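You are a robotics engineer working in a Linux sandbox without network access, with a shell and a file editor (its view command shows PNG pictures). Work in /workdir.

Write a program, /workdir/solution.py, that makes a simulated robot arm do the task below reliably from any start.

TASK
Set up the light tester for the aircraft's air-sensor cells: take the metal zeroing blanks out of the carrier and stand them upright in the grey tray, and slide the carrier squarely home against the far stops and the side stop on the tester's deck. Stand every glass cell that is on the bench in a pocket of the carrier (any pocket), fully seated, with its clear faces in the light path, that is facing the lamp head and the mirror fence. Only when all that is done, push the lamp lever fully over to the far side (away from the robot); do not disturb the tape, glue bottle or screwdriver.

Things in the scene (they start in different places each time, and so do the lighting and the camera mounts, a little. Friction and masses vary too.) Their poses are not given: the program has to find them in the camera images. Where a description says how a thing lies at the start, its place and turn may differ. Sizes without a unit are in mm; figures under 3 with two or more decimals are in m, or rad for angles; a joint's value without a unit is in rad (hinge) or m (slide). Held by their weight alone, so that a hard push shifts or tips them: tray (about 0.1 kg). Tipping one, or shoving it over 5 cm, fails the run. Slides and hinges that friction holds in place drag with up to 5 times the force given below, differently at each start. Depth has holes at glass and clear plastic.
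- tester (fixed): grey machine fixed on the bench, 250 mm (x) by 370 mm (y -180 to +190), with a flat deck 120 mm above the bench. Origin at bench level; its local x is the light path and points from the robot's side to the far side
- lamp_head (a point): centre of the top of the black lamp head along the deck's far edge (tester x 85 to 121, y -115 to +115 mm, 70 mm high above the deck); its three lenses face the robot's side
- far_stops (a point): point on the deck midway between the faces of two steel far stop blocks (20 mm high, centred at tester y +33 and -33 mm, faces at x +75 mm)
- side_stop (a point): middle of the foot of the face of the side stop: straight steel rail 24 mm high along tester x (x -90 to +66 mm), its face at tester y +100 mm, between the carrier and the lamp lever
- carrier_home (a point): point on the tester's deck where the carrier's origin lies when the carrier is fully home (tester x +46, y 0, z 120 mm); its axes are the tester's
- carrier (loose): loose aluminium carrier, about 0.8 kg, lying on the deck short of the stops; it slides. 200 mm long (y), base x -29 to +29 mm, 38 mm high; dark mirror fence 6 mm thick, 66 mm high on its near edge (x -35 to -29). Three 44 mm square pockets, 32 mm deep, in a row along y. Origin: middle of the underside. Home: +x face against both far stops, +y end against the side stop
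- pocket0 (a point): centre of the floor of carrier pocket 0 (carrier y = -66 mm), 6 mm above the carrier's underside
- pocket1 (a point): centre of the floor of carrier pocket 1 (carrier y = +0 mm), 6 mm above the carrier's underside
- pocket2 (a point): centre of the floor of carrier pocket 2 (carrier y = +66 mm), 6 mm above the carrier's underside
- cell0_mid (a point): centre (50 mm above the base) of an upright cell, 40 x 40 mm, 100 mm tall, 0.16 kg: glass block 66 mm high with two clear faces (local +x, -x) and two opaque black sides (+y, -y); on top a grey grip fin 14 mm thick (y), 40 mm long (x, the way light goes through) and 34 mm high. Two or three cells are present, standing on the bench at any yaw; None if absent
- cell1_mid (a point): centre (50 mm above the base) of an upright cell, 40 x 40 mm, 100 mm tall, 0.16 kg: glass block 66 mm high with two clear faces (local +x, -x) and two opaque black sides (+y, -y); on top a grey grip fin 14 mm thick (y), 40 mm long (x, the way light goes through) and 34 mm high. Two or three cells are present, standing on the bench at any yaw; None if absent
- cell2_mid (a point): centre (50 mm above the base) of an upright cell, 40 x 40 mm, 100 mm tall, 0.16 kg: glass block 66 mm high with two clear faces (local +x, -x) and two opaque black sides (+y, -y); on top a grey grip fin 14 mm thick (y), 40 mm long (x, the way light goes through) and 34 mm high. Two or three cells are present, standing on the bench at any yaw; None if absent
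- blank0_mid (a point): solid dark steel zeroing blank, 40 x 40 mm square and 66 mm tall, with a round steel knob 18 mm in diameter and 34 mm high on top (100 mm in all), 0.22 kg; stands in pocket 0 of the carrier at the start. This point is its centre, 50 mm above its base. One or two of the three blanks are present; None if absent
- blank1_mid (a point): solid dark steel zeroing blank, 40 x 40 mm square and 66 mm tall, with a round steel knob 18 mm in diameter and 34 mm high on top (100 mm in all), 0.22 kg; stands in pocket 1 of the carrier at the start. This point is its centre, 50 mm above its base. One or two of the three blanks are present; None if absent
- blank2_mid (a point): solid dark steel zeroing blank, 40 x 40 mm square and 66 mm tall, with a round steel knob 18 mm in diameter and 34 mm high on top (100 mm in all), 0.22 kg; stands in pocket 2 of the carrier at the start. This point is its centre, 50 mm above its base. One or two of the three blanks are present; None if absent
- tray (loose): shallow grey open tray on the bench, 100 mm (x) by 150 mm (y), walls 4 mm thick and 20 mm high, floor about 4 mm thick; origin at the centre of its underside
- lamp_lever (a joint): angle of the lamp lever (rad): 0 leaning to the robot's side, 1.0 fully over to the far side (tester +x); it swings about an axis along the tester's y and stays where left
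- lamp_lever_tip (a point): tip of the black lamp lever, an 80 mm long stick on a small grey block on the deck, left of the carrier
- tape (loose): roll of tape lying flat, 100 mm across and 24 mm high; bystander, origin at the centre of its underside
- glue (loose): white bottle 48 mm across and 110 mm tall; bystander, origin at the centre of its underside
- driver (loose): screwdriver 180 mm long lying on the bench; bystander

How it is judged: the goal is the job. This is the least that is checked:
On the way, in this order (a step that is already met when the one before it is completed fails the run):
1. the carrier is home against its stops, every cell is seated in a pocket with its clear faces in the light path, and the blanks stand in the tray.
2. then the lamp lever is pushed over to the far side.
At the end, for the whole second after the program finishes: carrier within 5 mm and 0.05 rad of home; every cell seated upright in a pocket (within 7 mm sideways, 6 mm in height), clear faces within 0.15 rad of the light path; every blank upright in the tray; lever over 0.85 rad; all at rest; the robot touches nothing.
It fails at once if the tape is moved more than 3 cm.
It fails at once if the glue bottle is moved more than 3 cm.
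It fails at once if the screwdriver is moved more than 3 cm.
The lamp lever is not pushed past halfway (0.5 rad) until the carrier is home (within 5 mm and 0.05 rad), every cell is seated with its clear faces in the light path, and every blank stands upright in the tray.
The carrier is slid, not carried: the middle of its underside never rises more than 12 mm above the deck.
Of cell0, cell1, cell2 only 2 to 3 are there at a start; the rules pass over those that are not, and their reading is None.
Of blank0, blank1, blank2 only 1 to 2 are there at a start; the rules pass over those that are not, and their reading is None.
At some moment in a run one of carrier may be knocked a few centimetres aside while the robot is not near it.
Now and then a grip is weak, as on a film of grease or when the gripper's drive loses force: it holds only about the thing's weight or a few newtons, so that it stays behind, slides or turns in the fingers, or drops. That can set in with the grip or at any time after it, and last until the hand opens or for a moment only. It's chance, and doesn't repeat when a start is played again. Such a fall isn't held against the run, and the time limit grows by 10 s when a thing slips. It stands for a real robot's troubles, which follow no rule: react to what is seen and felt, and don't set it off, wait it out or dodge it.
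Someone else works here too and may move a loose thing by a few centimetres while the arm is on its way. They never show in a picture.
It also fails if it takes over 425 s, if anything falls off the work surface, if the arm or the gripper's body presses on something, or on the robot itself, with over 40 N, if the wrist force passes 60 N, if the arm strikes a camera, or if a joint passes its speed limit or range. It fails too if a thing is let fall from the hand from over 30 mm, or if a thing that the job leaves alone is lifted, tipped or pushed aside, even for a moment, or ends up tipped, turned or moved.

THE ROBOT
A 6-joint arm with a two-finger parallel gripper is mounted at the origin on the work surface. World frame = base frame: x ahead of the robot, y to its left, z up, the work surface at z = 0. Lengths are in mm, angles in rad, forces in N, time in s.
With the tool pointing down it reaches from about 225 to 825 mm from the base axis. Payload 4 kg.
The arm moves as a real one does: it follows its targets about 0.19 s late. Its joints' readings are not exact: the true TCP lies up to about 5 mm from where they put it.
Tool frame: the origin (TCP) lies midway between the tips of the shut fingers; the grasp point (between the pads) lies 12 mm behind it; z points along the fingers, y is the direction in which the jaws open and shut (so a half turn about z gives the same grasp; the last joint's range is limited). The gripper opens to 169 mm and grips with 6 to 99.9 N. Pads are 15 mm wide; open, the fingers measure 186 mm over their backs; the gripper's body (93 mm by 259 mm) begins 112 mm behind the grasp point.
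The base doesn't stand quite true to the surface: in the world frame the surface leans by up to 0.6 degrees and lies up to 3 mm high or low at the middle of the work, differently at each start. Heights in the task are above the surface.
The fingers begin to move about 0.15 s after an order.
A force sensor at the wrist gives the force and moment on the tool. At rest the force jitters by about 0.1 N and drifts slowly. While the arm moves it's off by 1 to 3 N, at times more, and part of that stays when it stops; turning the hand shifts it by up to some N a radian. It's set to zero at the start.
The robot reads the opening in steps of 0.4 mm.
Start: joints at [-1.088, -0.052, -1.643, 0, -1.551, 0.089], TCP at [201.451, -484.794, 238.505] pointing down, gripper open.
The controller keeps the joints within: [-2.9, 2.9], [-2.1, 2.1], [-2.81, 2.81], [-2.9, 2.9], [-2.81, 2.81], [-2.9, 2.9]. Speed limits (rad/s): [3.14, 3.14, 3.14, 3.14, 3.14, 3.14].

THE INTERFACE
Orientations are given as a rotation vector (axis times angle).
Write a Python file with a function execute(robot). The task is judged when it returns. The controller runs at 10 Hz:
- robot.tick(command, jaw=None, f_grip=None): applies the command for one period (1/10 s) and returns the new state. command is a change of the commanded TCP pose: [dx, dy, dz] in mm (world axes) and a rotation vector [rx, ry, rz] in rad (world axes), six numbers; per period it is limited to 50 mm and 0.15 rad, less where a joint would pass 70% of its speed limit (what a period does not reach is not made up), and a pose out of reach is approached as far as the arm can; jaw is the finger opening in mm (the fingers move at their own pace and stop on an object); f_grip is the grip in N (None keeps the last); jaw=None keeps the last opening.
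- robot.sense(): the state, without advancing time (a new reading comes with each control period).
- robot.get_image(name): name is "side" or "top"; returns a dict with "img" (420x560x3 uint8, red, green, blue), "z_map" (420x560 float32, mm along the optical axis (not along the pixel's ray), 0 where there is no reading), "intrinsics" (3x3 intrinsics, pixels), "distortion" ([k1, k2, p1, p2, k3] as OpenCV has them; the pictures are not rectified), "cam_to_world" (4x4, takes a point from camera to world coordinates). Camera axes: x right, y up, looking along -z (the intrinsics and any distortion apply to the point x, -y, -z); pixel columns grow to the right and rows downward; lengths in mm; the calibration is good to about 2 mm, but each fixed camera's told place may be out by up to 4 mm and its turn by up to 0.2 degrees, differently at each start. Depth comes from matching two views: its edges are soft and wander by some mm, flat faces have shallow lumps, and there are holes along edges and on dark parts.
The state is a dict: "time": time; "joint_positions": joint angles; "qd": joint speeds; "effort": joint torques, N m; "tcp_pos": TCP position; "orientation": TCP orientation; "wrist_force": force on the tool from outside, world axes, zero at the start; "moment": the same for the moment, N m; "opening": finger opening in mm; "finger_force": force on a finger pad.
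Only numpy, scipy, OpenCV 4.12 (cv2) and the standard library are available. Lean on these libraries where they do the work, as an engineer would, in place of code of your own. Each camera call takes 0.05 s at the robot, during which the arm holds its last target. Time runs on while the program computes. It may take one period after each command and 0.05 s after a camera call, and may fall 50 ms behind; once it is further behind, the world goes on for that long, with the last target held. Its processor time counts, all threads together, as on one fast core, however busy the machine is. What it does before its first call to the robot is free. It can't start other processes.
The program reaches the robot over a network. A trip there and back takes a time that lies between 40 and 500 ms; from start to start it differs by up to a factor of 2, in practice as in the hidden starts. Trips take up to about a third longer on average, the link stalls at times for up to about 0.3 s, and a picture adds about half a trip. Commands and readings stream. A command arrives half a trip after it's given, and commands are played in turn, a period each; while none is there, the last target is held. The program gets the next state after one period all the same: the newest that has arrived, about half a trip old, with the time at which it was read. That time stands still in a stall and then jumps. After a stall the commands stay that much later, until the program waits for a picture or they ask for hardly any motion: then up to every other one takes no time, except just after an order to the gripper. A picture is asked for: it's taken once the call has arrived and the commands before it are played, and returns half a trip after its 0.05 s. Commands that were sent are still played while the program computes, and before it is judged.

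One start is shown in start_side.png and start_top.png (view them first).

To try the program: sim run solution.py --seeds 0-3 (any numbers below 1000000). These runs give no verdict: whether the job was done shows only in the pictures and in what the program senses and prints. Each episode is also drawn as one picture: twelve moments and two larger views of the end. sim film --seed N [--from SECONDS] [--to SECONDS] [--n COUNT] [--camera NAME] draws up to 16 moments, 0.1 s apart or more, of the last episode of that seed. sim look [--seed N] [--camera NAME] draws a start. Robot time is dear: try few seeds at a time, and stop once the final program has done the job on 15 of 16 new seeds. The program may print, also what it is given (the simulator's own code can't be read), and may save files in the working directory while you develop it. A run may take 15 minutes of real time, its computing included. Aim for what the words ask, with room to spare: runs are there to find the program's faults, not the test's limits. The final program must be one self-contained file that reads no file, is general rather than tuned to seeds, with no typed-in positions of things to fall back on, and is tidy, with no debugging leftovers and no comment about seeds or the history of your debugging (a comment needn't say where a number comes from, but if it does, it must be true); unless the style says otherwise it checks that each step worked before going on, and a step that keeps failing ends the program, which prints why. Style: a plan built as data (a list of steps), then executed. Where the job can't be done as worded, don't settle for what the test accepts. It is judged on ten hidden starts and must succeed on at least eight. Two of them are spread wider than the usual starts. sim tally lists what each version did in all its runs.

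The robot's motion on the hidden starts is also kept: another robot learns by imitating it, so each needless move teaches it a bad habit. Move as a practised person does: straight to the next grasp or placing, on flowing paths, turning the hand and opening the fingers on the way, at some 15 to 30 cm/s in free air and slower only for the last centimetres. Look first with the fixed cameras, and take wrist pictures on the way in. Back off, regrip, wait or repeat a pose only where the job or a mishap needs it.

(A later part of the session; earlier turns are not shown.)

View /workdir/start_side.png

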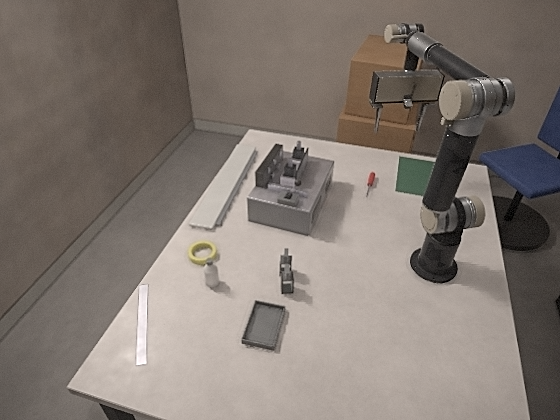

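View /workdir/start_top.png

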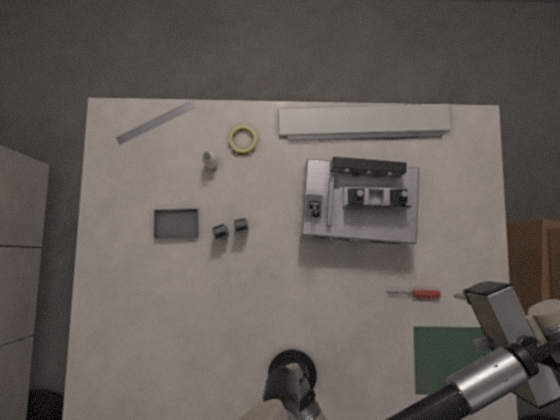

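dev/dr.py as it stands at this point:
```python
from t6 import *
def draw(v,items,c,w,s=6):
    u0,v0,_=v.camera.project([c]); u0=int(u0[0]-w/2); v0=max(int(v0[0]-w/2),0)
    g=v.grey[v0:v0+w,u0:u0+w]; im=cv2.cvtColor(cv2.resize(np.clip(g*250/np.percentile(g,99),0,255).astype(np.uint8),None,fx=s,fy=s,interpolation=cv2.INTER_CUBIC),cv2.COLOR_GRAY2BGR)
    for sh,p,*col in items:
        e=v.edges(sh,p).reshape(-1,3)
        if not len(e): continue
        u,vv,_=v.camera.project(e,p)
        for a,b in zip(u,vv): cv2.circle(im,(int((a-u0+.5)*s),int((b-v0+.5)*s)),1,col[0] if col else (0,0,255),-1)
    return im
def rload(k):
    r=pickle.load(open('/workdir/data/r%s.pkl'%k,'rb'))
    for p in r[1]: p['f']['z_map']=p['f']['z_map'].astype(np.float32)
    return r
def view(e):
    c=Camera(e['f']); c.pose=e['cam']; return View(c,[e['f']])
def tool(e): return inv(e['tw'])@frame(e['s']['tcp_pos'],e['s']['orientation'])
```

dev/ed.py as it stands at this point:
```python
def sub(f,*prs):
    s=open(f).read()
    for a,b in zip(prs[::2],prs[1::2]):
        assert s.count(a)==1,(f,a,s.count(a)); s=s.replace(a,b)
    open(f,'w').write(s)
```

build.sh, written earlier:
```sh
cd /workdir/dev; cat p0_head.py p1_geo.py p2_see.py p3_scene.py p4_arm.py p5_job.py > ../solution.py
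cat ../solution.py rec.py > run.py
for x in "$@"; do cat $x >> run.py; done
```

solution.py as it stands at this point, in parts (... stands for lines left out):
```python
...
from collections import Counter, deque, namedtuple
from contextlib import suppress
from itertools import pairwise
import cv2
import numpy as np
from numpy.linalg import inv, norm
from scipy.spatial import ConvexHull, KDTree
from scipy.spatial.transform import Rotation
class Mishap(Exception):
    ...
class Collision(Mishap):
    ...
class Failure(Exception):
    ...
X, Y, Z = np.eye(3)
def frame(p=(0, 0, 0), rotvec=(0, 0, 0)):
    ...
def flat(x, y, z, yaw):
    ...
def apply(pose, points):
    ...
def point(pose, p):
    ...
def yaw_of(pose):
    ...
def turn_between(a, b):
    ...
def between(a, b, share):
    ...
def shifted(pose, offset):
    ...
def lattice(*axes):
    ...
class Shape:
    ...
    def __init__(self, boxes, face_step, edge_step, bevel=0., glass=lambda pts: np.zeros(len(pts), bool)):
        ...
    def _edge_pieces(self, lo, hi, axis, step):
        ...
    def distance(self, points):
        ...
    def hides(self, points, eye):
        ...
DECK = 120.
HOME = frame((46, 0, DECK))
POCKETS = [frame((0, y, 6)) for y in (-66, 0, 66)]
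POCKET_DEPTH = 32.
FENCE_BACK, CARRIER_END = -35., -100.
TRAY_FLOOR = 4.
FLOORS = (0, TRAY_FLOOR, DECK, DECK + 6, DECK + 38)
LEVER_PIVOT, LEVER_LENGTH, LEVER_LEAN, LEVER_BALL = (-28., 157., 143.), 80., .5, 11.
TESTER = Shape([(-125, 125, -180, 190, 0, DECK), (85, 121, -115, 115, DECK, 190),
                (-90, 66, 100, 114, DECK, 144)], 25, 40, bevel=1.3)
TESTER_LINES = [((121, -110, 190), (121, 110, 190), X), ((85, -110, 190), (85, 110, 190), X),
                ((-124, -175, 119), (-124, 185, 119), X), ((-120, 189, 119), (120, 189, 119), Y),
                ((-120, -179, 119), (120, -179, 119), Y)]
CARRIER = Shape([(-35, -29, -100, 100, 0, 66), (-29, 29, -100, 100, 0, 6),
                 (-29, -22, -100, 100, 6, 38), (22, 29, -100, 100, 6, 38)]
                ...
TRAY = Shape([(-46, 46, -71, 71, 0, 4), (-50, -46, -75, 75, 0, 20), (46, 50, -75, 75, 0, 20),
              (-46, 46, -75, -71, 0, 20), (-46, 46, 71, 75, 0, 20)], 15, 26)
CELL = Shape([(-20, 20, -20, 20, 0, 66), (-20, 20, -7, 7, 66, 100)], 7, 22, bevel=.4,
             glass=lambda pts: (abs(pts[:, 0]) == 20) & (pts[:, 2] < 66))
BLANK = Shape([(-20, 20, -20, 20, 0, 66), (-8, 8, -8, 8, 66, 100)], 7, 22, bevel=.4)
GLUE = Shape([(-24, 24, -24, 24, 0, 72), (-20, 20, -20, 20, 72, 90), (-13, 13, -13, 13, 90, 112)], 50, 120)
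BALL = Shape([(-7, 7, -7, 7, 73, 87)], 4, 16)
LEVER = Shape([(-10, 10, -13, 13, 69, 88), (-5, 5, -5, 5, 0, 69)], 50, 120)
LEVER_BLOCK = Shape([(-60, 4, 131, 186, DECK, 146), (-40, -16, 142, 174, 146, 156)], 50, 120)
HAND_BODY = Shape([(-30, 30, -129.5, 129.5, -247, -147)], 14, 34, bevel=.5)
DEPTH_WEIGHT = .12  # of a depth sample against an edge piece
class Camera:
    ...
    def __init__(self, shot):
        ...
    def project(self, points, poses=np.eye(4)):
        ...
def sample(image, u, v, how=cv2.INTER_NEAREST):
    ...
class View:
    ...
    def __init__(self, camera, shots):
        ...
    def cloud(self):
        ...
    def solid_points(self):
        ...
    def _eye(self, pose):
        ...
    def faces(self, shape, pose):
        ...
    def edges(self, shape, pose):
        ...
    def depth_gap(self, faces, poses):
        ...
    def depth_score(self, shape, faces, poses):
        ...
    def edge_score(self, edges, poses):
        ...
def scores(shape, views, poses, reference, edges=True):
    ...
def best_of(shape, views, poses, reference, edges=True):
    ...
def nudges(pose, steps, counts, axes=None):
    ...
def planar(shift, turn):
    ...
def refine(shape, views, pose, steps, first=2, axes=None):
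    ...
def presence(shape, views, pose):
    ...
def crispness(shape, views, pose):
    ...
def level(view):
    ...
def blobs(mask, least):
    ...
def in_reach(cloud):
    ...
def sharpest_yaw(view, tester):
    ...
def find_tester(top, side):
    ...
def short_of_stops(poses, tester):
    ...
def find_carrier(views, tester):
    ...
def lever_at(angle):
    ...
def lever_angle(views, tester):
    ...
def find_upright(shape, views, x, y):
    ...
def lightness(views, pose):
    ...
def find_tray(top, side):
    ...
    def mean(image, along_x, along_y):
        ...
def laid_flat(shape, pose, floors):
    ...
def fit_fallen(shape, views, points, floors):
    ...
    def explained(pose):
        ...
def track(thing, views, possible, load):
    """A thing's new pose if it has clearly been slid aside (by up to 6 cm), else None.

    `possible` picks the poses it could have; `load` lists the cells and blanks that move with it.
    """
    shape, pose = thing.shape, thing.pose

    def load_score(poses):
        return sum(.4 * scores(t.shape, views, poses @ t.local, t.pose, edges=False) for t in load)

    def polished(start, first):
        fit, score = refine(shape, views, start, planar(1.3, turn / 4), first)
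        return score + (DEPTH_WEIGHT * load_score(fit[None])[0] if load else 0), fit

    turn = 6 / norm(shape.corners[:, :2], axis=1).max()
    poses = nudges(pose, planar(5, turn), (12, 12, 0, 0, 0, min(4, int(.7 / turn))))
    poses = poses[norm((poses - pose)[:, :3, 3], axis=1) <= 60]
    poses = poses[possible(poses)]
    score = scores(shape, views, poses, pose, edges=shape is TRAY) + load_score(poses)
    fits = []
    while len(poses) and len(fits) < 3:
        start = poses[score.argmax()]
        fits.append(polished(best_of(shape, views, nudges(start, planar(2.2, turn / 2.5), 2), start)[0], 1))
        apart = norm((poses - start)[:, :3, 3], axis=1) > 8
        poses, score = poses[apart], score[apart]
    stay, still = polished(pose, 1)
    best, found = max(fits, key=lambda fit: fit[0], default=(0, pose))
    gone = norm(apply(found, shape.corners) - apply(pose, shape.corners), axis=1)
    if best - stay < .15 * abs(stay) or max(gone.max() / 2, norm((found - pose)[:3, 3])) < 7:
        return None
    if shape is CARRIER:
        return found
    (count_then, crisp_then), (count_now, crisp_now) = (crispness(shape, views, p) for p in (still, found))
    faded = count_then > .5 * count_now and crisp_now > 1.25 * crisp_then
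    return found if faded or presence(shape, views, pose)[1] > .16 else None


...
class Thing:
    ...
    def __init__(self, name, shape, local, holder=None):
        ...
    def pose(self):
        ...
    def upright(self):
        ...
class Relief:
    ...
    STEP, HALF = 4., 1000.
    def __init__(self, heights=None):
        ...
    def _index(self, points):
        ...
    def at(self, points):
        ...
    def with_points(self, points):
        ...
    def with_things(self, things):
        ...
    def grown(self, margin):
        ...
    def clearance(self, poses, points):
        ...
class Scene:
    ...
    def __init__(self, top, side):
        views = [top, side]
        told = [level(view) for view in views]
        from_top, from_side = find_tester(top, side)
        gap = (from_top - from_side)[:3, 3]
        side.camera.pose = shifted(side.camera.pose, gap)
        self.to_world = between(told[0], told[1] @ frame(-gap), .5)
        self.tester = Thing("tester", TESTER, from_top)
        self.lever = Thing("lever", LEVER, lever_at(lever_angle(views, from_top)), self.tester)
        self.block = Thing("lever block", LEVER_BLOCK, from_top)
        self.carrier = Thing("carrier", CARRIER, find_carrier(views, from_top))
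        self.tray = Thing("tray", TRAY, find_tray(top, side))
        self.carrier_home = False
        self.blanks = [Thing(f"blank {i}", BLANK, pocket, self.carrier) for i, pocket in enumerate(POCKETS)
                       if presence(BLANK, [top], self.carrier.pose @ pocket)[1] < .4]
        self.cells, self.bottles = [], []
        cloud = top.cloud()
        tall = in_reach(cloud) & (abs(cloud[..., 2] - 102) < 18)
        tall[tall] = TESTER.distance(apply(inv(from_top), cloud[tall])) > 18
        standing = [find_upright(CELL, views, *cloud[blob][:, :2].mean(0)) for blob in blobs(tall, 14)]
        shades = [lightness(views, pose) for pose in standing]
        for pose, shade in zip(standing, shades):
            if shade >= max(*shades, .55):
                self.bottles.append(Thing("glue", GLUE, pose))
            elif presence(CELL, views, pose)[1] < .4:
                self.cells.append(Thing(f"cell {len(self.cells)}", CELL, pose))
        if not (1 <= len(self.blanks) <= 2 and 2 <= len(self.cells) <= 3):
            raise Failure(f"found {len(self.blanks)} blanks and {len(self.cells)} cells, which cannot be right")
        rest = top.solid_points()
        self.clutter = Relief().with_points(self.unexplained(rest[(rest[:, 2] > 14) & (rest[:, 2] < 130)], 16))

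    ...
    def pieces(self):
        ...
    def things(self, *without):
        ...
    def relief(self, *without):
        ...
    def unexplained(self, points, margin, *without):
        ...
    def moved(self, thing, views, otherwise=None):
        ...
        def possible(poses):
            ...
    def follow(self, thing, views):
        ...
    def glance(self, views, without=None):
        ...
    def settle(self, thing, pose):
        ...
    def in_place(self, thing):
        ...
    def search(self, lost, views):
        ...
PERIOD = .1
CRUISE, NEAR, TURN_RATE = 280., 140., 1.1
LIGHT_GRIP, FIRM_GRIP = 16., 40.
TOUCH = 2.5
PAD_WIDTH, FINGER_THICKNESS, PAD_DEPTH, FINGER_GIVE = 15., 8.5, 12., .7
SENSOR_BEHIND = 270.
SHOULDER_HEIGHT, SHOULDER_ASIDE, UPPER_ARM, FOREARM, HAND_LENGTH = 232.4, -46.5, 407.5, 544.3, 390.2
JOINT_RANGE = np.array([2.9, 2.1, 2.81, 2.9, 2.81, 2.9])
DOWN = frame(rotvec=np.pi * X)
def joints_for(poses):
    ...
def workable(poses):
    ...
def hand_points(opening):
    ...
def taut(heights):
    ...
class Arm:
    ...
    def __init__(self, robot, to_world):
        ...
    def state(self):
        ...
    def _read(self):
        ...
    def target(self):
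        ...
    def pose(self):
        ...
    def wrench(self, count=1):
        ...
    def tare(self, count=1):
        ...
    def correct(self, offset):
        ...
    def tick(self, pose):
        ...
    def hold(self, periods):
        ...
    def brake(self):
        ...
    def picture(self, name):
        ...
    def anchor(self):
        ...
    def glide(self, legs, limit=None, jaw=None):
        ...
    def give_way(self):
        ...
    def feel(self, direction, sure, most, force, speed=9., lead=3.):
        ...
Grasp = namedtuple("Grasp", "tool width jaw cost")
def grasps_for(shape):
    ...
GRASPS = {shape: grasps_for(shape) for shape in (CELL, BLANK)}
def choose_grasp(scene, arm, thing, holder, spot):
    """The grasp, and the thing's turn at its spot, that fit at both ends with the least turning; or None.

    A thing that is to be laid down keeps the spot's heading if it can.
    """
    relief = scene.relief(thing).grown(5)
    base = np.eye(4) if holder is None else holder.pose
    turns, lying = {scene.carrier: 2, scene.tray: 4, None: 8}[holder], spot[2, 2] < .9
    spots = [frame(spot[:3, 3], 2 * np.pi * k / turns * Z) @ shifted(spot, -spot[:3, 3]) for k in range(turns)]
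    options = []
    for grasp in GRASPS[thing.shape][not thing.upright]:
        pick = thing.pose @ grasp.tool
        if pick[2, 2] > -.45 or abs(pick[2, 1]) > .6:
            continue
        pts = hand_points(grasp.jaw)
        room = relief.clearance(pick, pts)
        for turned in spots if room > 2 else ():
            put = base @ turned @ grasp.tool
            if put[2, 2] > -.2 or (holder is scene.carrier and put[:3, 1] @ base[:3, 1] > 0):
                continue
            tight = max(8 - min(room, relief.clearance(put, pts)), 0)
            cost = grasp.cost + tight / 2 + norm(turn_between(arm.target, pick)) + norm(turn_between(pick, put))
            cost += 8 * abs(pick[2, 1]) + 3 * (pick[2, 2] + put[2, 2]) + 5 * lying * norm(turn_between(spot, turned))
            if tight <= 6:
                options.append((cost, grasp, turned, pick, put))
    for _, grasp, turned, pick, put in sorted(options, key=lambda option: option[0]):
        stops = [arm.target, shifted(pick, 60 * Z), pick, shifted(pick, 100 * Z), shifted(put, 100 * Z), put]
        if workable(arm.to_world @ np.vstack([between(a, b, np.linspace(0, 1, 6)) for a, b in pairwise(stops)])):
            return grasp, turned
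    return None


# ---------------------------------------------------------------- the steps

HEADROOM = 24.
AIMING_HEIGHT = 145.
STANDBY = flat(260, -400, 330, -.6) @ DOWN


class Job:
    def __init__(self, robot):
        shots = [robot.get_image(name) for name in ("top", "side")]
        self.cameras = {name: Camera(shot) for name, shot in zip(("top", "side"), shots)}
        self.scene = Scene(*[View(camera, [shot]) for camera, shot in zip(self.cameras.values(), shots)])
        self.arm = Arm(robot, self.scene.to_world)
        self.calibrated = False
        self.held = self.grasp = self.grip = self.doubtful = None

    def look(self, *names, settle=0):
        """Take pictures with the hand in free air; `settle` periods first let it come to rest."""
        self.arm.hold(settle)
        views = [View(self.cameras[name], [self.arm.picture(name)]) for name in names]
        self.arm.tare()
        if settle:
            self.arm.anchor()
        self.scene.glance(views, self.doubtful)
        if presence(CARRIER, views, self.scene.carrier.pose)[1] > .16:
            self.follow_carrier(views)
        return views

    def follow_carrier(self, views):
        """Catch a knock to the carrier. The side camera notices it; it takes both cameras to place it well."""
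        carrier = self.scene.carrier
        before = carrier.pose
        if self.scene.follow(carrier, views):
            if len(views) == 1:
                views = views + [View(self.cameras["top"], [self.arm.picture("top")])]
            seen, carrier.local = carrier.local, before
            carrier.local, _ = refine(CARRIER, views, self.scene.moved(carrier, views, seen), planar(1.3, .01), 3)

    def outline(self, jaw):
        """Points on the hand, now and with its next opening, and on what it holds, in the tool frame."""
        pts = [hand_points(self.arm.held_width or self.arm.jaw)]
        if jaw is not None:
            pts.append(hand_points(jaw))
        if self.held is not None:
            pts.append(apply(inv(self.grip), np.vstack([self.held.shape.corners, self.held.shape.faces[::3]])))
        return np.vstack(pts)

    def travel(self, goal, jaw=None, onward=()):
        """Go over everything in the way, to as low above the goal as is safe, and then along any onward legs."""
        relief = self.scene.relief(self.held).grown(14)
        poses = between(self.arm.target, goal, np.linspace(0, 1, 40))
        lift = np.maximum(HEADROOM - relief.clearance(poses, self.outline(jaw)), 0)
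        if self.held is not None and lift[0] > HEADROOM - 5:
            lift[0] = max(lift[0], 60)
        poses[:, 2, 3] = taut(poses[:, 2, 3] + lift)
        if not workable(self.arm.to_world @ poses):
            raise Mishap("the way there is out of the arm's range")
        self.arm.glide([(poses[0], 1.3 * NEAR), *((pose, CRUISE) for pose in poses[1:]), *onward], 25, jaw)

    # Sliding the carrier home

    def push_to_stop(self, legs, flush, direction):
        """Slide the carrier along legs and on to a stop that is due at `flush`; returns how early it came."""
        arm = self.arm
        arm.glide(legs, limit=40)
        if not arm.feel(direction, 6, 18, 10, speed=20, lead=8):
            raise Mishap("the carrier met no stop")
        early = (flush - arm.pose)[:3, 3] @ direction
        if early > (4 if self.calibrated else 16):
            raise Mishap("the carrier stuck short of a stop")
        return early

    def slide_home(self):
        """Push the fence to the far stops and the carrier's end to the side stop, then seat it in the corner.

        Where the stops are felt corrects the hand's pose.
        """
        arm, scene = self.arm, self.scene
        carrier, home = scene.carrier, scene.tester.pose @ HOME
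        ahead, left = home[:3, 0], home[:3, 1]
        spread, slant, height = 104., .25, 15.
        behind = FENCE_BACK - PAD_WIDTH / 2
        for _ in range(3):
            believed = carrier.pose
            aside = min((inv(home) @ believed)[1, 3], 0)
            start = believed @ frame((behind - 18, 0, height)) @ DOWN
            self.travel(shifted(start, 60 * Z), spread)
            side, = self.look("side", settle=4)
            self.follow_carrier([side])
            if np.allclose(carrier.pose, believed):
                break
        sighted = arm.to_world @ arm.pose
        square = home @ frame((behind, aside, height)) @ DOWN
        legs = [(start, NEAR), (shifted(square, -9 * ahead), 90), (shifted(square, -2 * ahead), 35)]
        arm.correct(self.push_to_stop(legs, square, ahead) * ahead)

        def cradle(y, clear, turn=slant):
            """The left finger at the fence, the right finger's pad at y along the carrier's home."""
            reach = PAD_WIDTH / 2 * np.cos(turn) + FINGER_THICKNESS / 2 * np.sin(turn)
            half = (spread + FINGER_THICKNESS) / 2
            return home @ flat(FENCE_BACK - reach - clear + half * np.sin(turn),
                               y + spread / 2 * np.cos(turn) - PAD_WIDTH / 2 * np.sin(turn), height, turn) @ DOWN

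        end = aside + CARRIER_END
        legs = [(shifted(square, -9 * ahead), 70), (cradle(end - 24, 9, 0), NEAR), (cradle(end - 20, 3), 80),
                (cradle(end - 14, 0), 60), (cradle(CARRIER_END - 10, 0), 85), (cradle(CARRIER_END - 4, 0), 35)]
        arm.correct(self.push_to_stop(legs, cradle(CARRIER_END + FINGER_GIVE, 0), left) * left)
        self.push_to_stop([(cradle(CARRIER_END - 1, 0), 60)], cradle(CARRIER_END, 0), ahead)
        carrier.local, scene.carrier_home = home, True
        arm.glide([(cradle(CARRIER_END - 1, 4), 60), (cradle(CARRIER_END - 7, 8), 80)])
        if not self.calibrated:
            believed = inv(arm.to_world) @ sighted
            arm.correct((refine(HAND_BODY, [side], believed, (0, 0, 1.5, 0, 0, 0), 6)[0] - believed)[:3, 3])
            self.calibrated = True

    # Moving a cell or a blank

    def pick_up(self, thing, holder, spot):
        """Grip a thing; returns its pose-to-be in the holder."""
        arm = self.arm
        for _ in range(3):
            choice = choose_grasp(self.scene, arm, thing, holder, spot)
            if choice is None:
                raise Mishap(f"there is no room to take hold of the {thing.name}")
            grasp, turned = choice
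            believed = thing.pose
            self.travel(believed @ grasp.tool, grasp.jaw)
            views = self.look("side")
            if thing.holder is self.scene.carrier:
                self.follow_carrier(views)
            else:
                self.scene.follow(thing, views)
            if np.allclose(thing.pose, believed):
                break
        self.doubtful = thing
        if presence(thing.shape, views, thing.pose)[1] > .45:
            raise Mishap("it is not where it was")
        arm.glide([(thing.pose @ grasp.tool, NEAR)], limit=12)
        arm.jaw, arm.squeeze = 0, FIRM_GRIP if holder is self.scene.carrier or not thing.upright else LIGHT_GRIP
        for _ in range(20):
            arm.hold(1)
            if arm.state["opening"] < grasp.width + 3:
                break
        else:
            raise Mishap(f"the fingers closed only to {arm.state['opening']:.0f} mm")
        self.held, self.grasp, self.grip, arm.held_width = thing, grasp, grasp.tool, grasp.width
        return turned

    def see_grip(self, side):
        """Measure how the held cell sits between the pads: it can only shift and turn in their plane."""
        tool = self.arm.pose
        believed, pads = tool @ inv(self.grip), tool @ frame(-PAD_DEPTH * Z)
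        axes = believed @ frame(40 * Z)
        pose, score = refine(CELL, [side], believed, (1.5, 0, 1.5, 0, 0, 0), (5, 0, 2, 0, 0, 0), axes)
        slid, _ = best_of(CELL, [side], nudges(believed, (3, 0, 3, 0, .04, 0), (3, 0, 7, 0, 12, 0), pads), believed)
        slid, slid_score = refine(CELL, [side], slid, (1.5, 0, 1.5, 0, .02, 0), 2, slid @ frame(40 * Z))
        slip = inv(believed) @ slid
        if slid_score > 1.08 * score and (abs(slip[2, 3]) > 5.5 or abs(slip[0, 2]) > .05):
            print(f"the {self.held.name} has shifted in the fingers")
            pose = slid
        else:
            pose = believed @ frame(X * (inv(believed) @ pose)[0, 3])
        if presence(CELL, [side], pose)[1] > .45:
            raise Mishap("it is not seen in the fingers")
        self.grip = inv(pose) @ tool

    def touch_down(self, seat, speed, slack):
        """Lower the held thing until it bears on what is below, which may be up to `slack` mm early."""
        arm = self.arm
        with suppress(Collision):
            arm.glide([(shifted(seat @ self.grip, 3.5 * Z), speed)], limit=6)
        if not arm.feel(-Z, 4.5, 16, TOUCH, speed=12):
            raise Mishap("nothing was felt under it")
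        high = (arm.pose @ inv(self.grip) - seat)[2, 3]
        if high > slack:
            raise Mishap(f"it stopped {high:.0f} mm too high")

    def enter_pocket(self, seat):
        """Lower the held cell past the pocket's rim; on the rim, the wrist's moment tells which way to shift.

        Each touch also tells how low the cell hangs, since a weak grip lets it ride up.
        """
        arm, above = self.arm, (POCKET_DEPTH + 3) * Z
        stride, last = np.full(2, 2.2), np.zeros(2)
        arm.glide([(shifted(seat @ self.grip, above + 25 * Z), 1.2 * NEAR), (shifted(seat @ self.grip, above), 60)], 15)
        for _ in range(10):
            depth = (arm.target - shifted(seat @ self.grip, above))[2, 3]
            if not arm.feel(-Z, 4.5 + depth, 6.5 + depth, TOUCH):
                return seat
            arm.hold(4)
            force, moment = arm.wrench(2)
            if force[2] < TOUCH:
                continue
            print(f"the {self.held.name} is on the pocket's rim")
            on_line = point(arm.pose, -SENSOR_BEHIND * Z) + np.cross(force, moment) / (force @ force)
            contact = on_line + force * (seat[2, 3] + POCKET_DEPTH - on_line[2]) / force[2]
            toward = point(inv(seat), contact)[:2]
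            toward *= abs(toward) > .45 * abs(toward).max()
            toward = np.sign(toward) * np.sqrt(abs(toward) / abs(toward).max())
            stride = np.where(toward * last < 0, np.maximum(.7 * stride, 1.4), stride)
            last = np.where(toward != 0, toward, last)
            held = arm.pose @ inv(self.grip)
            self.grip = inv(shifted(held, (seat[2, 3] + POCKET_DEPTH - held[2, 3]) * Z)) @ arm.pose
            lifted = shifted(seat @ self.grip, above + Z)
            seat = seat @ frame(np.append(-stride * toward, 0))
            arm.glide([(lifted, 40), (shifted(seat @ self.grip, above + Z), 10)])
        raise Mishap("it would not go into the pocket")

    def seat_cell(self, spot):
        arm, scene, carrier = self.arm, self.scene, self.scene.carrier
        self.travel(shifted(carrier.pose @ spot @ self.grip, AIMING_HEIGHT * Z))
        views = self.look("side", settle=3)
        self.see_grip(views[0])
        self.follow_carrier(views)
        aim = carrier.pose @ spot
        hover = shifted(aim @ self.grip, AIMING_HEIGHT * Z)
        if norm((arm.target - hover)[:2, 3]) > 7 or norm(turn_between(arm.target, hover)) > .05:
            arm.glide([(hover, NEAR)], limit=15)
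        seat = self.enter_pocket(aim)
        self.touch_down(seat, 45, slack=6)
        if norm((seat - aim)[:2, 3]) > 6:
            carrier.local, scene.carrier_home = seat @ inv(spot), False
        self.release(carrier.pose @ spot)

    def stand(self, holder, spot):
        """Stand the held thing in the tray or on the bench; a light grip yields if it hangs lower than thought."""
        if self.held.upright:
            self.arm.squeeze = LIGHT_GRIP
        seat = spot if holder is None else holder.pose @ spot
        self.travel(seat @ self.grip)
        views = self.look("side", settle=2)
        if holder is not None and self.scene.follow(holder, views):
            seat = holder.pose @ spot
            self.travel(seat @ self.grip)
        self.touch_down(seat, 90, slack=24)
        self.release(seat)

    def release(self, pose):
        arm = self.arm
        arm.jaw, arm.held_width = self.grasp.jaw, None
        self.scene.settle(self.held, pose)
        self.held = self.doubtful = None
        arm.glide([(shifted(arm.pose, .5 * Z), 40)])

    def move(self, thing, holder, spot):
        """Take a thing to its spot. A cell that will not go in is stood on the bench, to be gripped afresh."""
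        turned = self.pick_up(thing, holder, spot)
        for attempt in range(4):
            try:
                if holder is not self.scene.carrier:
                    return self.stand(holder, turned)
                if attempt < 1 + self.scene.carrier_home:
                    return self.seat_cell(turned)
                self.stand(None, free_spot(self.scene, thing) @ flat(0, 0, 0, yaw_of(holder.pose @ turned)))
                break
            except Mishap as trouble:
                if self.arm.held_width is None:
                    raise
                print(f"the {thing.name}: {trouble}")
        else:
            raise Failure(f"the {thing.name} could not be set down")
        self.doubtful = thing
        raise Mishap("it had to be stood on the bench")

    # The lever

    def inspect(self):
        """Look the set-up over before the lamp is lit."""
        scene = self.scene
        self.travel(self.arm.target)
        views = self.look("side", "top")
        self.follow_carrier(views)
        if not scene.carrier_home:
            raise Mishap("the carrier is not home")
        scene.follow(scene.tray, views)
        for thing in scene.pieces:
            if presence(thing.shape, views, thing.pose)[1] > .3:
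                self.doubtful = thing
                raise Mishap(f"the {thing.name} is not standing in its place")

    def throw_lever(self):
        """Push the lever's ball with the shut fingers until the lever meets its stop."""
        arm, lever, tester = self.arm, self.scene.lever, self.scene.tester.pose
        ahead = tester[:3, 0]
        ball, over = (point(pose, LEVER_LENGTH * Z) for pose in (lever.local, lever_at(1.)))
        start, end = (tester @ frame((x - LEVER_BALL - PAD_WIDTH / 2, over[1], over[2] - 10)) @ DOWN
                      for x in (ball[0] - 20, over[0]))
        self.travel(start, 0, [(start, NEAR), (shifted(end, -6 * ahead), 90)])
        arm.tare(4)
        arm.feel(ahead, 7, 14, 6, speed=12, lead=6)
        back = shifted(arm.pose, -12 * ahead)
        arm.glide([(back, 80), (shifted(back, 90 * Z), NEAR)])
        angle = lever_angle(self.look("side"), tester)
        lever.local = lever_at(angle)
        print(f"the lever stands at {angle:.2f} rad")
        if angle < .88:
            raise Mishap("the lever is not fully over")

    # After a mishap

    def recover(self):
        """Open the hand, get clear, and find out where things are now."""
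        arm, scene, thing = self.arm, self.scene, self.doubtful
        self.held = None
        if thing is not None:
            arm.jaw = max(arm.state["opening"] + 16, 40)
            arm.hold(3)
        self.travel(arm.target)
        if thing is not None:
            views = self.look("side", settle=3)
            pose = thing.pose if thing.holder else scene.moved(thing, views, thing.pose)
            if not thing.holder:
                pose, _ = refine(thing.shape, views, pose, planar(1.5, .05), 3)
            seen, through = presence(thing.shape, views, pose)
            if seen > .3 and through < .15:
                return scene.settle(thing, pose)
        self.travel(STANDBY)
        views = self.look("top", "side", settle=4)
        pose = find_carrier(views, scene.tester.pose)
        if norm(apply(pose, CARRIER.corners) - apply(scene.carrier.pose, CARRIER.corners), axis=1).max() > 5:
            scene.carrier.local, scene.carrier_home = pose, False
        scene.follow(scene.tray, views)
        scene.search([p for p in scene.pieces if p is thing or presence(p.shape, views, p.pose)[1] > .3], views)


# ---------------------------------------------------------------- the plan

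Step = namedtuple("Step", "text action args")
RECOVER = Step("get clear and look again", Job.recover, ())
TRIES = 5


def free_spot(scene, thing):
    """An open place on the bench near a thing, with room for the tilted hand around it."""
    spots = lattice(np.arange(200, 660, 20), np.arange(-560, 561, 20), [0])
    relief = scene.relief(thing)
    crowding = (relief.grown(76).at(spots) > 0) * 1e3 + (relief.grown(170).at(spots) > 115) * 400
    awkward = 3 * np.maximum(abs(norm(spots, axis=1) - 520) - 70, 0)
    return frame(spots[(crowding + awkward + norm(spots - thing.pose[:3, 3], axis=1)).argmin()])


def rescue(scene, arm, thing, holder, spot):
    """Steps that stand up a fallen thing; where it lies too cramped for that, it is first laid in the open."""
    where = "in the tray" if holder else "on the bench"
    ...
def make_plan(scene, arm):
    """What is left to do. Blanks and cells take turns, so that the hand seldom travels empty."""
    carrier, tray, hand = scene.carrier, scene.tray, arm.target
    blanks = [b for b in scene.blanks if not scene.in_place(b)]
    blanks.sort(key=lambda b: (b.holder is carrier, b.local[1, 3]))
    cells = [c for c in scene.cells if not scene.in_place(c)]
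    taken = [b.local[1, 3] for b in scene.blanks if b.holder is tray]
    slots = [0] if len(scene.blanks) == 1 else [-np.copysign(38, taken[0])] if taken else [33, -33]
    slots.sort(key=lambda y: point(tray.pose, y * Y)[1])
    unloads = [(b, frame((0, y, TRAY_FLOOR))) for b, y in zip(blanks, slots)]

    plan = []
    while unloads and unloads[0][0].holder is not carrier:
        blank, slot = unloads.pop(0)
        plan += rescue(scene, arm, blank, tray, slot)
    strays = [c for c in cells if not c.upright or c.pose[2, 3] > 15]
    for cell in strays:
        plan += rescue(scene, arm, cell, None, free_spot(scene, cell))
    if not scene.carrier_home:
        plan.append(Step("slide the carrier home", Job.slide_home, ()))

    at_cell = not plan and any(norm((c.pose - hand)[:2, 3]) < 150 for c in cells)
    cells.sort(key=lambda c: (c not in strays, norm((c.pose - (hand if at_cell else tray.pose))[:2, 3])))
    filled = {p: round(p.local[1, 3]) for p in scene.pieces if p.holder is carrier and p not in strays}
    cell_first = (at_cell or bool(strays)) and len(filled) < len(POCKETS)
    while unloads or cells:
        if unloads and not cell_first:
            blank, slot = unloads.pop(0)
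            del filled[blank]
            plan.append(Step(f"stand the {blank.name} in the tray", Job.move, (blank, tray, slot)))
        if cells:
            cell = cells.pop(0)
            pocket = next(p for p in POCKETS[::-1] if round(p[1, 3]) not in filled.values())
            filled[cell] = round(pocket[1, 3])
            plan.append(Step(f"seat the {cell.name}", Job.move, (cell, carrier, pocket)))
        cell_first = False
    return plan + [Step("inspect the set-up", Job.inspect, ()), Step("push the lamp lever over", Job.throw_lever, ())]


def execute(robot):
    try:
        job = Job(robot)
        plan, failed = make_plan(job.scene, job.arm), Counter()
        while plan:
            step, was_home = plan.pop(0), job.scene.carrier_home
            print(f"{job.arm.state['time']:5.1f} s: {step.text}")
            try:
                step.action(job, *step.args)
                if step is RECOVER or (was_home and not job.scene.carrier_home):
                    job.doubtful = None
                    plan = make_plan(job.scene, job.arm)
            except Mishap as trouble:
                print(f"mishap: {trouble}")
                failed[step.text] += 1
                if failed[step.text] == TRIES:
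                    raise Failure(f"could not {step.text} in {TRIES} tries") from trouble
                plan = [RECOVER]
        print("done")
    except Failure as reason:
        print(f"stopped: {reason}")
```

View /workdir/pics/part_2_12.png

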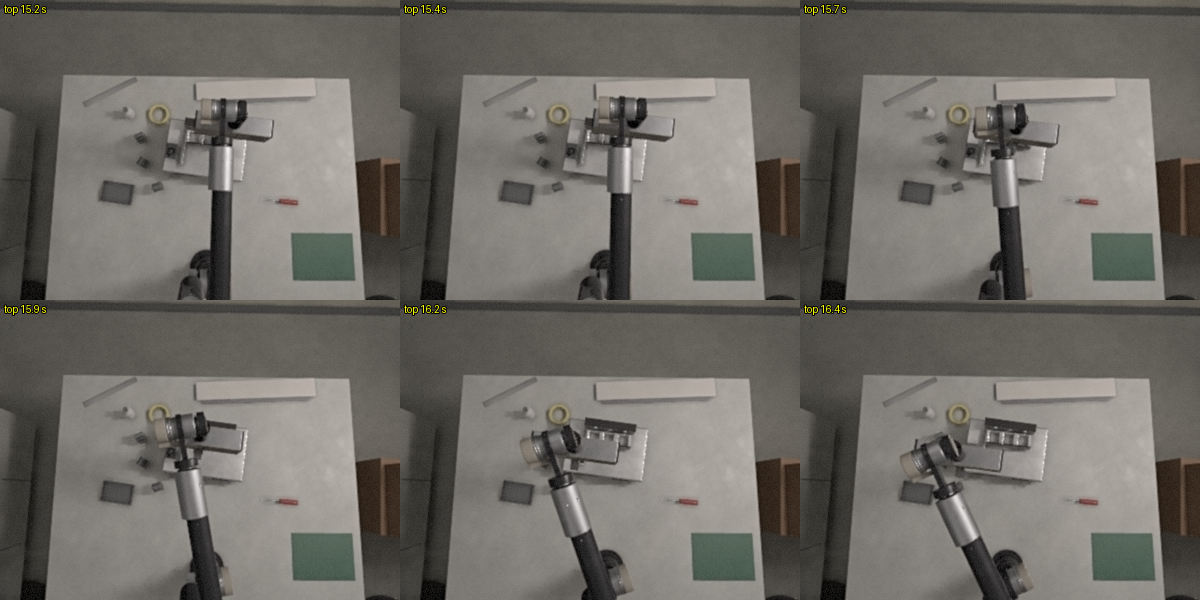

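```bash
cd /workdir/dev; cat > t11.py <<'E'
from dr import *
import glob,os
R=[]
for f in sorted(glob.glob('../data/r*.pkl'),key=os.path.getmtime):
    k=f[-9:-4]; log,pics,EV=rload(k); T=pics[2]['things']['tester']; home=T@HOME; out=[]
    for n,e in enumerate(pics[3:],3):
        nx=pics[min(n+1,len(pics)-1)]
        if e['name']!='side' or not np.allclose(e['things']['carrier'],home) or not np.allclose(nx['things']['carrier'],home): continue
        v=view(e); s=presence(CARRIER,[v],home)[0]
        if s<.38: continue
        p,_=refine(CARRIER,[v],home,planar(1.5,.012),4); d=inv(home)@p
        out.append('(%.0f,%.0f,%.0f)'%(d[0,3],d[1,3],100*yaw_of(d))); R.append((d[0,3],d[1,3],100*yaw_of(d)))
    print(k,' '.join(out))
R=np.array(R); print(R.mean(0),R.std(0),R.min(0),R.max(0))
E
python3 t11.py
```

```text
36973 (-1,-1,1) (-0,2,2) (-0,2,2) (1,-1,2) (3,-5,-1) (2,-3,4) (2,8,3) (1,7,2) (2,-0,-2) (2,-0,-1)
36318 (-1,3,3) (-0,-5,2) (-0,-5,3) (0,-6,3) (1,1,3) (2,1,3)
36579 (5,-5,1) (-2,-7,0) (-3,-7,1)
36173 (1,2,-0) (1,-1,-1) (-1,6,1) (3,-7,2) (3,-7,2) (3,-6,1) (5,-6,5) (3,-4,2) (2,-3,-1) (1,-7,-1)
36382 (4,2,4) (-1,2,2)
39016 
36363 (-1,-1,1)
40113 (-1,-2,-1) (-0,-6,-1) (0,-3,-1) (0,-5,-1) (0,-5,-1)
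34544 (6,-6,-2) (4,-1,-3) (5,1,0)
39572 (0,-5,2) (0,-6,2) (0,-5,2) (0,-7,2) (0,-6,2) (-0,2,2) (1,-7,2) (0,-7,2)
36514 (-1,2,2) (-1,2,2) (-1,2,2) (-1,2,2) (-1,2,2) (-1,2,2) (-1,2,2) (-1,2,2) (-1,2,2) (-0,2,2) (1,3,-0) (1,4,0) (-1,5,2)
37859 (-1,3,1) (-1,3,0) (-0,3,0) (-1,4,1) (-1,3,1) (-1,2,1) (-1,3,1) (-1,3,1) (-1,3,1) (0,2,-0)
[ 0.6  -0.89  1.19] [1.79 4.08 1.48] [-2.9  -7.32 -2.68] [5.7  7.65 4.8 ]
```

```bash
cd /workdir/dev; python3 - <<'E'
from ed import sub
s=open('p5_job.py').read()
a=s.index('    # The lever'); b=s.index('# ---------------------------------------------------------------- the plan')
s=s[:a]+'''    # The lever

    def behind_ball(self, lever, gap):
        """The pose of the shut fingers a gap behind the lever's ball, at the height that suits the whole push."""
        x, y, _ = point(lever, LEVER_LENGTH * Z)
        height = point(lever_at(1.), LEVER_LENGTH * Z)[2] - 10
        return self.scene.tester.pose @ frame((x - LEVER_BALL - PAD_WIDTH / 2 - gap, y, height)) @ DOWN

    def inspect(self):
        """Look the set-up over at the last moment before the lamp is lit, with the fingers ready at the lever."""
        scene = self.scene
        ready = self.behind_ball(scene.lever.local, 20)
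        self.travel(ready, 0, [(ready, NEAR)])
        views = self.look("top", "side")
        self.follow_carrier(views)
        scene.follow(scene.tray, views)
        for thing in scene.pieces:
            if presence(thing.shape, views, thing.pose)[1] > .3:
                self.doubtful = thing
                raise Mishap(f"the {thing.name} is not standing in its place")

    def throw_lever(self):
        """Push the lever's ball with the shut fingers until the lever meets its stop."""
        arm, scene = self.arm, self.scene
        ahead = scene.tester.pose[:3, 0]
        arm.glide([(self.behind_ball(lever_at(1.), 6), 90)], limit=25)
        arm.tare(4)
        arm.feel(ahead, 7, 14, 6, speed=12, lead=6)
        back = shifted(arm.pose, -12 * ahead)
        arm.glide([(back, 80), (shifted(back, 90 * Z), NEAR)])
        views = self.look("side")
        angle = lever_angle(views, scene.tester.pose)
        scene.lever.local, scene.lamp_on = lever_at(angle), angle > .88
        print(f"the lever stands at {angle:.2f} rad")
        if not scene.lamp_on:
            raise Mishap("the lever is not fully over")
        self.follow_carrier(views)

    # After a mishap

    def find_near(self, thing):
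        """Look from where the hand is whether a thing still rests about where it did."""
        views = self.look("side", settle=3)
        pose = thing.pose
        if thing.holder is None:
            pose, _ = refine(thing.shape, views, self.scene.moved(thing, views, pose), planar(1.5, .05), 3)
        seen, through = presence(thing.shape, views, pose)
        if there := seen > .3 and through < .15:
            self.scene.settle(thing, pose)
        return there

    def recover(self, thorough):
        """Open the hand, get clear, and find out where things are now."""
        arm, scene = self.arm, self.scene
        self.held = None
        if self.doubtful is not None:
            arm.jaw = max(arm.state["opening"] + 16, 40)
            arm.hold(3)
        self.travel(arm.target)
        if self.doubtful is not None and self.find_near(self.doubtful):
            self.doubtful = None
            if not thorough:
                return
        self.travel(STANDBY)
        views = self.look("top", "side", settle=4)
        pose = find_carrier(views, scene.tester.pose)
        if norm(apply(pose, CARRIER.corners) - apply(scene.carrier.pose, CARRIER.corners), axis=1).max() > 5:
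            scene.carrier.local, scene.carrier_home = pose, False
        scene.follow(scene.tray, views)
        lost = [p for p in scene.pieces if p is self.doubtful or presence(p.shape, views, p.pose)[1] > .3]
        scene.search(lost, views)
        self.doubtful = None


'''+s[b:]
open('p5_job.py','w').write(s)
sub('p5_job.py','''RECOVER = Step("get clear and look again", Job.recover, ())
''','','''                if step is RECOVER or (was_home and not job.scene.carrier_home):
                    job.doubtful = None
''','''                if step.action is Job.recover or (was_home and not job.scene.carrier_home):
''','''                plan = [RECOVER]
''','''                plan = [Step("get clear and look again", Job.recover, (failed[step.text] > 1,))]
''','''    return plan + [Step("inspect the set-up", Job.inspect, ()), Step("push the lamp lever over", Job.throw_lever, ())]
''','''    plan.append(Step("inspect the set-up", Job.inspect, ()))
    if not scene.lamp_on:
        plan.append(Step("push the lamp lever over", Job.throw_lever, ()))
    return plan
''','''        if norm((seat - aim)[:2, 3]) > 6:
            carrier.local''','''        off = (inv(carrier.pose) @ (seat - aim))[:2, 3]
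        if off.min() < -3.5 or norm(off) > 6:
            print(f"the pocket lay {norm(off):.0f} mm from where it should")
            carrier.local''')
sub('p3_scene.py','self.carrier_home = False\n','self.carrier_home = self.lamp_on = False\n')
E
sh build.sh; cd ..; sed -n '/^def execute/,$p' solution.py; sim run solution.py --seeds 20-23
```

```text
def execute(robot):
    try:
        job = Job(robot)
        plan, failed = make_plan(job.scene, job.arm), Counter()
        while plan:
            step, was_home = plan.pop(0), job.scene.carrier_home
            print(f"{job.arm.state['time']:5.1f} s: {step.text}")
            try:
                step.action(job, *step.args)
                if step.action is Job.recover or (was_home and not job.scene.carrier_home):
                    plan = make_plan(job.scene, job.arm)
            except Mishap as trouble:
                print(f"mishap: {trouble}")
                failed[step.text] += 1
                if failed[step.text] == TRIES:
                    raise Failure(f"could not {step.text} in {TRIES} tries") from trouble
                plan = [Step("get clear and look again", Job.recover, (failed[step.text] > 1,))]
        print("done")
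    except Failure as reason:
        print(f"stopped: {reason}")
seed 20: ran (67.43 s, 1.09 s of it while the program computed)
  peaks (forces smoothed over 0.04 s; joint_speed as a share of its limit): {'wrist_N': 17.6, 'joint_speed': 0.37}; upsets: ['cell0 was moved 26 mm at 24.1 s']
  printed:
      1.3 s: slide the carrier home
     12.3 s: stand the blank 2 in the tray
    mishap: it slipped out of the fingers
     16.7 s: get clear and look again
     18.4 s: stand the blank 2 in the tray
    the cell 1 has been moved by 26 mm
     27.0 s: seat the cell 1
    the cell 1 is on the pocket's rim
    the cell 1 is on the pocket's rim
     45.7 s: seat the cell 0
     58.7 s: inspect the set-up
     61.4 s: push the lamp lever over
    the lever stands at 0.95 rad
    done
seed 21: ran (128.19 s, 1.87 s of it while the program computed)
  peaks (forces smoothed over 0.04 s; joint_speed as a share of its limit): {'wrist_N': 24.72, 'joint_speed': 0.31}; upsets: ['carrier knocked at 55.2 s']
  printed:
      1.1 s: slide the carrier home
     11.2 s: stand the blank 2 in the tray
     20.3 s: seat the cell 0
    the carrier has been moved by 11 mm
    the cell 0 is on the pocket's rim
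    the cell 0 is on the pocket's rim
    the cell 0 is on the pocket's rim
    the cell 0 is on the pocket's rim
    the cell 0 is on the pocket's rim
    the pocket lay 10 mm from where it should
     44.2 s: slide the carrier home
     53.4 s: seat the cell 1
    the carrier has been moved by 58 mm
    the cell 1 is on the pocket's rim
    the cell 1 is on the pocket's rim
    the cell 1 is on the pocket's rim
    the cell 1 is on the pocket's rim
    the cell 1 is on the pocket's rim
    the cell 1 is on the pocket's rim
    the cell 1 is on the pocket's rim
    the cell 1 is on the pocket's rim
    the cell 1 is on the pocket's rim
    the cell 1: it would not go into the pocket
    mishap: it had to be stood on the bench
     89.5 s: get clear and look again
     91.1 s: slide the carrier home
    102.1 s: seat the cell 1
    the cell 1 is on the pocket's rim
    the cell 1 is on the pocket's rim
    119.6 s: inspect the set-up
    122.3 s: push the lamp lever over
    the lever stands at 1.10 rad
    done
seed 22: ran (61.1 s, 1.05 s of it while the program computed)
  peaks (forces smoothed over 0.04 s; joint_speed as a share of its limit): {'wrist_N': 24.8, 'joint_speed': 0.22}
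  printed:
      1.2 s: slide the carrier home
     11.6 s: stand the blank 0 in the tray
     21.2 s: seat the cell 0
     33.0 s: stand the blank 2 in the tray
     41.6 s: seat the cell 1
     53.0 s: inspect the set-up
     55.4 s: push the lamp lever over
    the lever stands at 0.97 rad
    done
seed 23: ran (88.62 s, 1.33 s of it while the program computed)
  peaks (forces smoothed over 0.04 s; joint_speed as a share of its limit): {'wrist_N': 26.83, 'joint_speed': 0.38}; upsets: ['cell0 was moved 27 mm at 23.9 s', 'carrier knocked at 40.4 s']
  printed:
      1.2 s: slide the carrier home
     12.6 s: stand the blank 1 in the tray
    mishap: it slipped out of the fingers
     17.1 s: get clear and look again
     18.8 s: stand the blank 1 in the tray
    the cell 2 has been moved by 27 mm
     27.5 s: seat the cell 1
     39.1 s: seat the cell 2
    the carrier has been moved by 50 mm
    the cell 2 is on the pocket's rim
     55.9 s: slide the carrier home
     65.5 s: seat the cell 0
     79.6 s: inspect the set-up
     82.8 s: push the lamp lever over
    the lever stands at 1.05 rad
    done
seed 20 drawn, picture: /workdir/pics/film_41_20.png
seed 21 drawn, picture: /workdir/pics/film_41_21.png
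seed 22 drawn, picture: /workdir/pics/film_41_22.png
seed 23 drawn, picture: /workdir/pics/film_41_23.png
4 run
```

View /workdir/pics/film_41_21.png

```bash
cd /workdir; sim run dev/run.py --seeds 21
```

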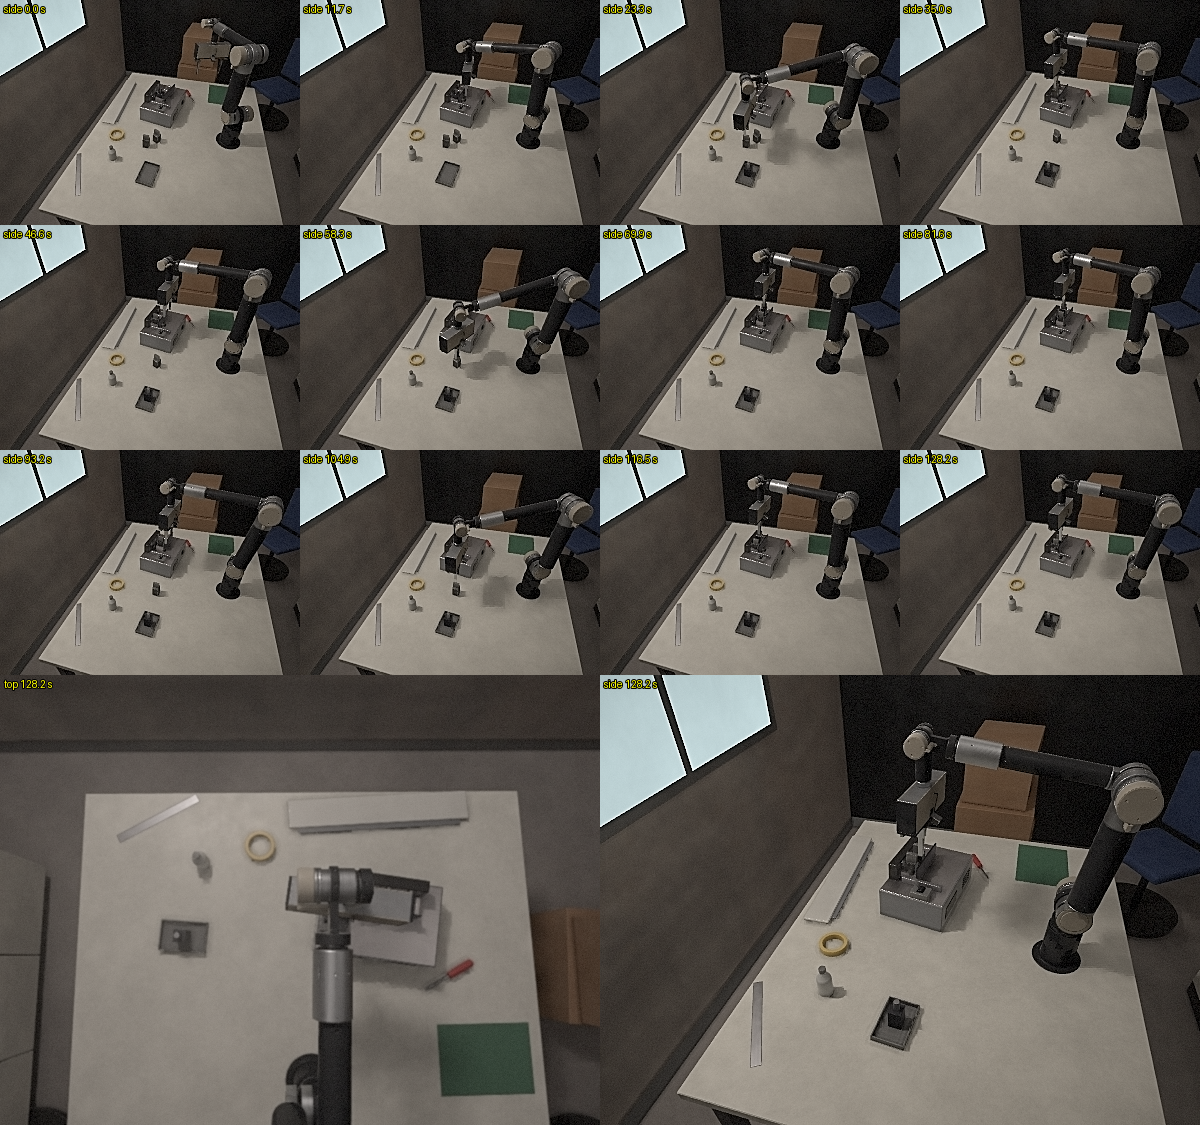

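```text
seed 21: ran (74.53 s, 1.77 s of it while the program computed)
  peaks (forces smoothed over 0.04 s; joint_speed as a share of its limit): {'wrist_N': 24.81, 'joint_speed': 0.29}; upsets: ['carrier knocked at 38.4 s']
  printed:
      1.1 s: slide the carrier home
       correct [ 0.33 -0.05  0.  ]
       correct [0.92 5.63 0.  ]
       correct [ 0.    0.   -0.75]
     11.1 s: stand the blank 2 in the tray
    mishap: it slipped out of the fingers
     15.5 s: get clear and look again
     17.1 s: stand the blank 2 in the tray
     25.4 s: seat the cell 0
       grip [-1.5  0.   0. ] [ 0. -0.  0.]
     37.2 s: seat the cell 1
    the carrier has been moved by 58 mm
       grip [-1.5  0.   0. ] [-0.  0. -0.]
    the cell 1 is on the pocket's rim
    the cell 1 is on the pocket's rim
     55.9 s: slide the carrier home
       correct [-0.01  0.   -0.  ]
       correct [0.02 0.1  0.  ]
     65.5 s: inspect the set-up
     68.5 s: push the lamp lever over
    the lever stands at 1.02 rad
    done
    rec 39739
seed 21 drawn, picture: /workdir/pics/film_42_21.png
1 run
```

```bash
cd /workdir/dev; cat > t12.py <<'E'
from dr import *
import solution as SO, glob, os, inspect
from multiprocessing import Pool
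src=inspect.getsource(SO.track).replace("    if best - stay <","    return found,(best-stay)/abs(stay),gone.max()\n    if best - stay <")
exec(src.replace('def track','def track2'),SO.__dict__)
def one(f):
    k=f[-9:-4]; log,pics,EV=rload(k); S=Scene(*[View(Camera(p['f']),[p['f']]) for p in pics[:2]]); home=S.tester.pose@HOME; out=[]
    rng=np.random.default_rng(1)
    for n,e in enumerate(pics[3:],3):
        nx=pics[min(n+1,len(pics)-1)]; n2=pics[min(n+2,len(pics)-1)]; th=e['things']
        if not all(np.allclose(p['things']['carrier'],home) for p in(e,nx,n2)): continue
        v=[view(e)]; s,thr=presence(CARRIER,v,home)
        if s<.3: continue
        for d in (0,10,18,35):
            S.carrier.local=home
            for p in S.pieces: S.settle(p,th[p.name] if p.name!=e['held'] and p.name in th else frame((0,900,0)))
            a=rng.uniform(0,1.57); S.carrier.local=home@flat(d*np.cos(a),d*np.sin(a),0,0)
            fd,g,gone=SO.track2(S.carrier,v,lambda P:short_of_stops(P,S.tester.pose),[t for t in S.pieces if t.holder is S.carrier])
            out.append((k,e['name'],d,g,norm((fd-S.carrier.pose)[:3,3]),gone,presence(CARRIER,v,S.carrier.pose)[1],*(inv(home)@fd)[:2,3],yaw_of(inv(home)@fd)))
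    return out
if __name__=='__main__':
    with Pool(4) as P: R=[r for o in P.map(one,glob.glob('../data/r*.pkl')) for r in o]
    for cam in('side','top'):
      for d in (0,10,18,35):
        a=np.array([r[3:] for r in R if r[1]==cam and r[2]==d]); print(cam,d,len(a),'gain',np.percentile(a[:,0],[0,10,50,90,100]).round(2),'thr',np.percentile(a[:,3],[0,10,50,90,100]).round(2),'err',a[:,4:].mean(0)*[1,1,100],a[:,4:].std(0)*[1,1,100])
    for r in R:
        if r[2]==0 and r[3]>.06: print(r[:2],np.round(r[3:],2))
E
OMP_NUM_THREADS=1 python3 t12.py
```

```text
side 0 94 gain [-0.11 -0.01  0.    0.07  0.16] thr [0.01 0.03 0.07 0.19 0.28] err [ 1.03 -0.79  1.12] [2.44 7.21 1.86]
side 10 94 gain [-0.04  0.02  0.12  0.31  0.63] thr [0.   0.03 0.08 0.15 0.31] err [ 1.03 -0.2   1.39] [2.09 4.41 1.71]
side 18 94 gain [0.09 0.23 0.53 0.97 1.71] thr [0.02 0.06 0.13 0.22 0.41] err [1.06 0.15 1.11] [2.13 4.74 1.94]
side 35 94 gain [0.1  0.27 1.47 2.44 3.24] thr [0.   0.1  0.2  0.31 0.52] err [ 1.09 -0.31  1.25] [2.18 4.3  1.85]
top 0 7 gain [-0.01 -0.    0.    0.04  0.04] thr [0.01 0.01 0.02 0.06 0.07] err [-1.5  -1.01  0.97] [1.81 1.09 1.27]
top 10 7 gain [0.11 0.22 0.4  0.45 0.47] thr [0.1  0.12 0.17 0.28 0.28] err [-1.14 -0.92  0.38] [1.91 1.25 2.23]
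top 18 7 gain [0.45 0.47 0.71 1.03 1.18] thr [0.14 0.2  0.29 0.37 0.39] err [-1.53 -0.87  0.96] [1.8  1.17 1.35]
top 35 7 gain [0.4  0.43 1.27 2.05 2.07] thr [0.19 0.19 0.22 0.32 0.32] err [-1.12 -0.61  1.57] [1.9  1.57 1.49]
('36973', 'side') [  0.12  21.99  22.01   0.2    4.14 -21.6   -0.  ]
('34544', 'side') [0.07 5.3  5.59 0.19 5.17 1.15 0.  ]
('34544', 'side') [ 0.07  5.62  6.99  0.19  5.37 -1.65 -0.01]
('36579', 'side') [ 0.07  6.53 11.9   0.26 -4.97 -4.23  0.05]
('36173', 'side') [  0.1   57.61  57.96   0.05   3.58 -57.5    0.01]
('36318', 'side') [0.16 5.92 8.93 0.02 3.22 4.96 0.03]
('39739', 'side') [0.08 5.27 6.34 0.12 5.14 1.14 0.01]
('39739', 'side') [0.12 4.53 6.88 0.11 4.32 1.35 0.02]
('39739', 'side') [  0.09  13.36  15.11   0.22   5.   -12.4    0.02]
('39739', 'side') [  0.12  14.26  15.42   0.18   5.64 -13.1    0.02]
('39739', 'side') [0.09 6.66 8.16 0.19 5.01 4.4  0.02]
```

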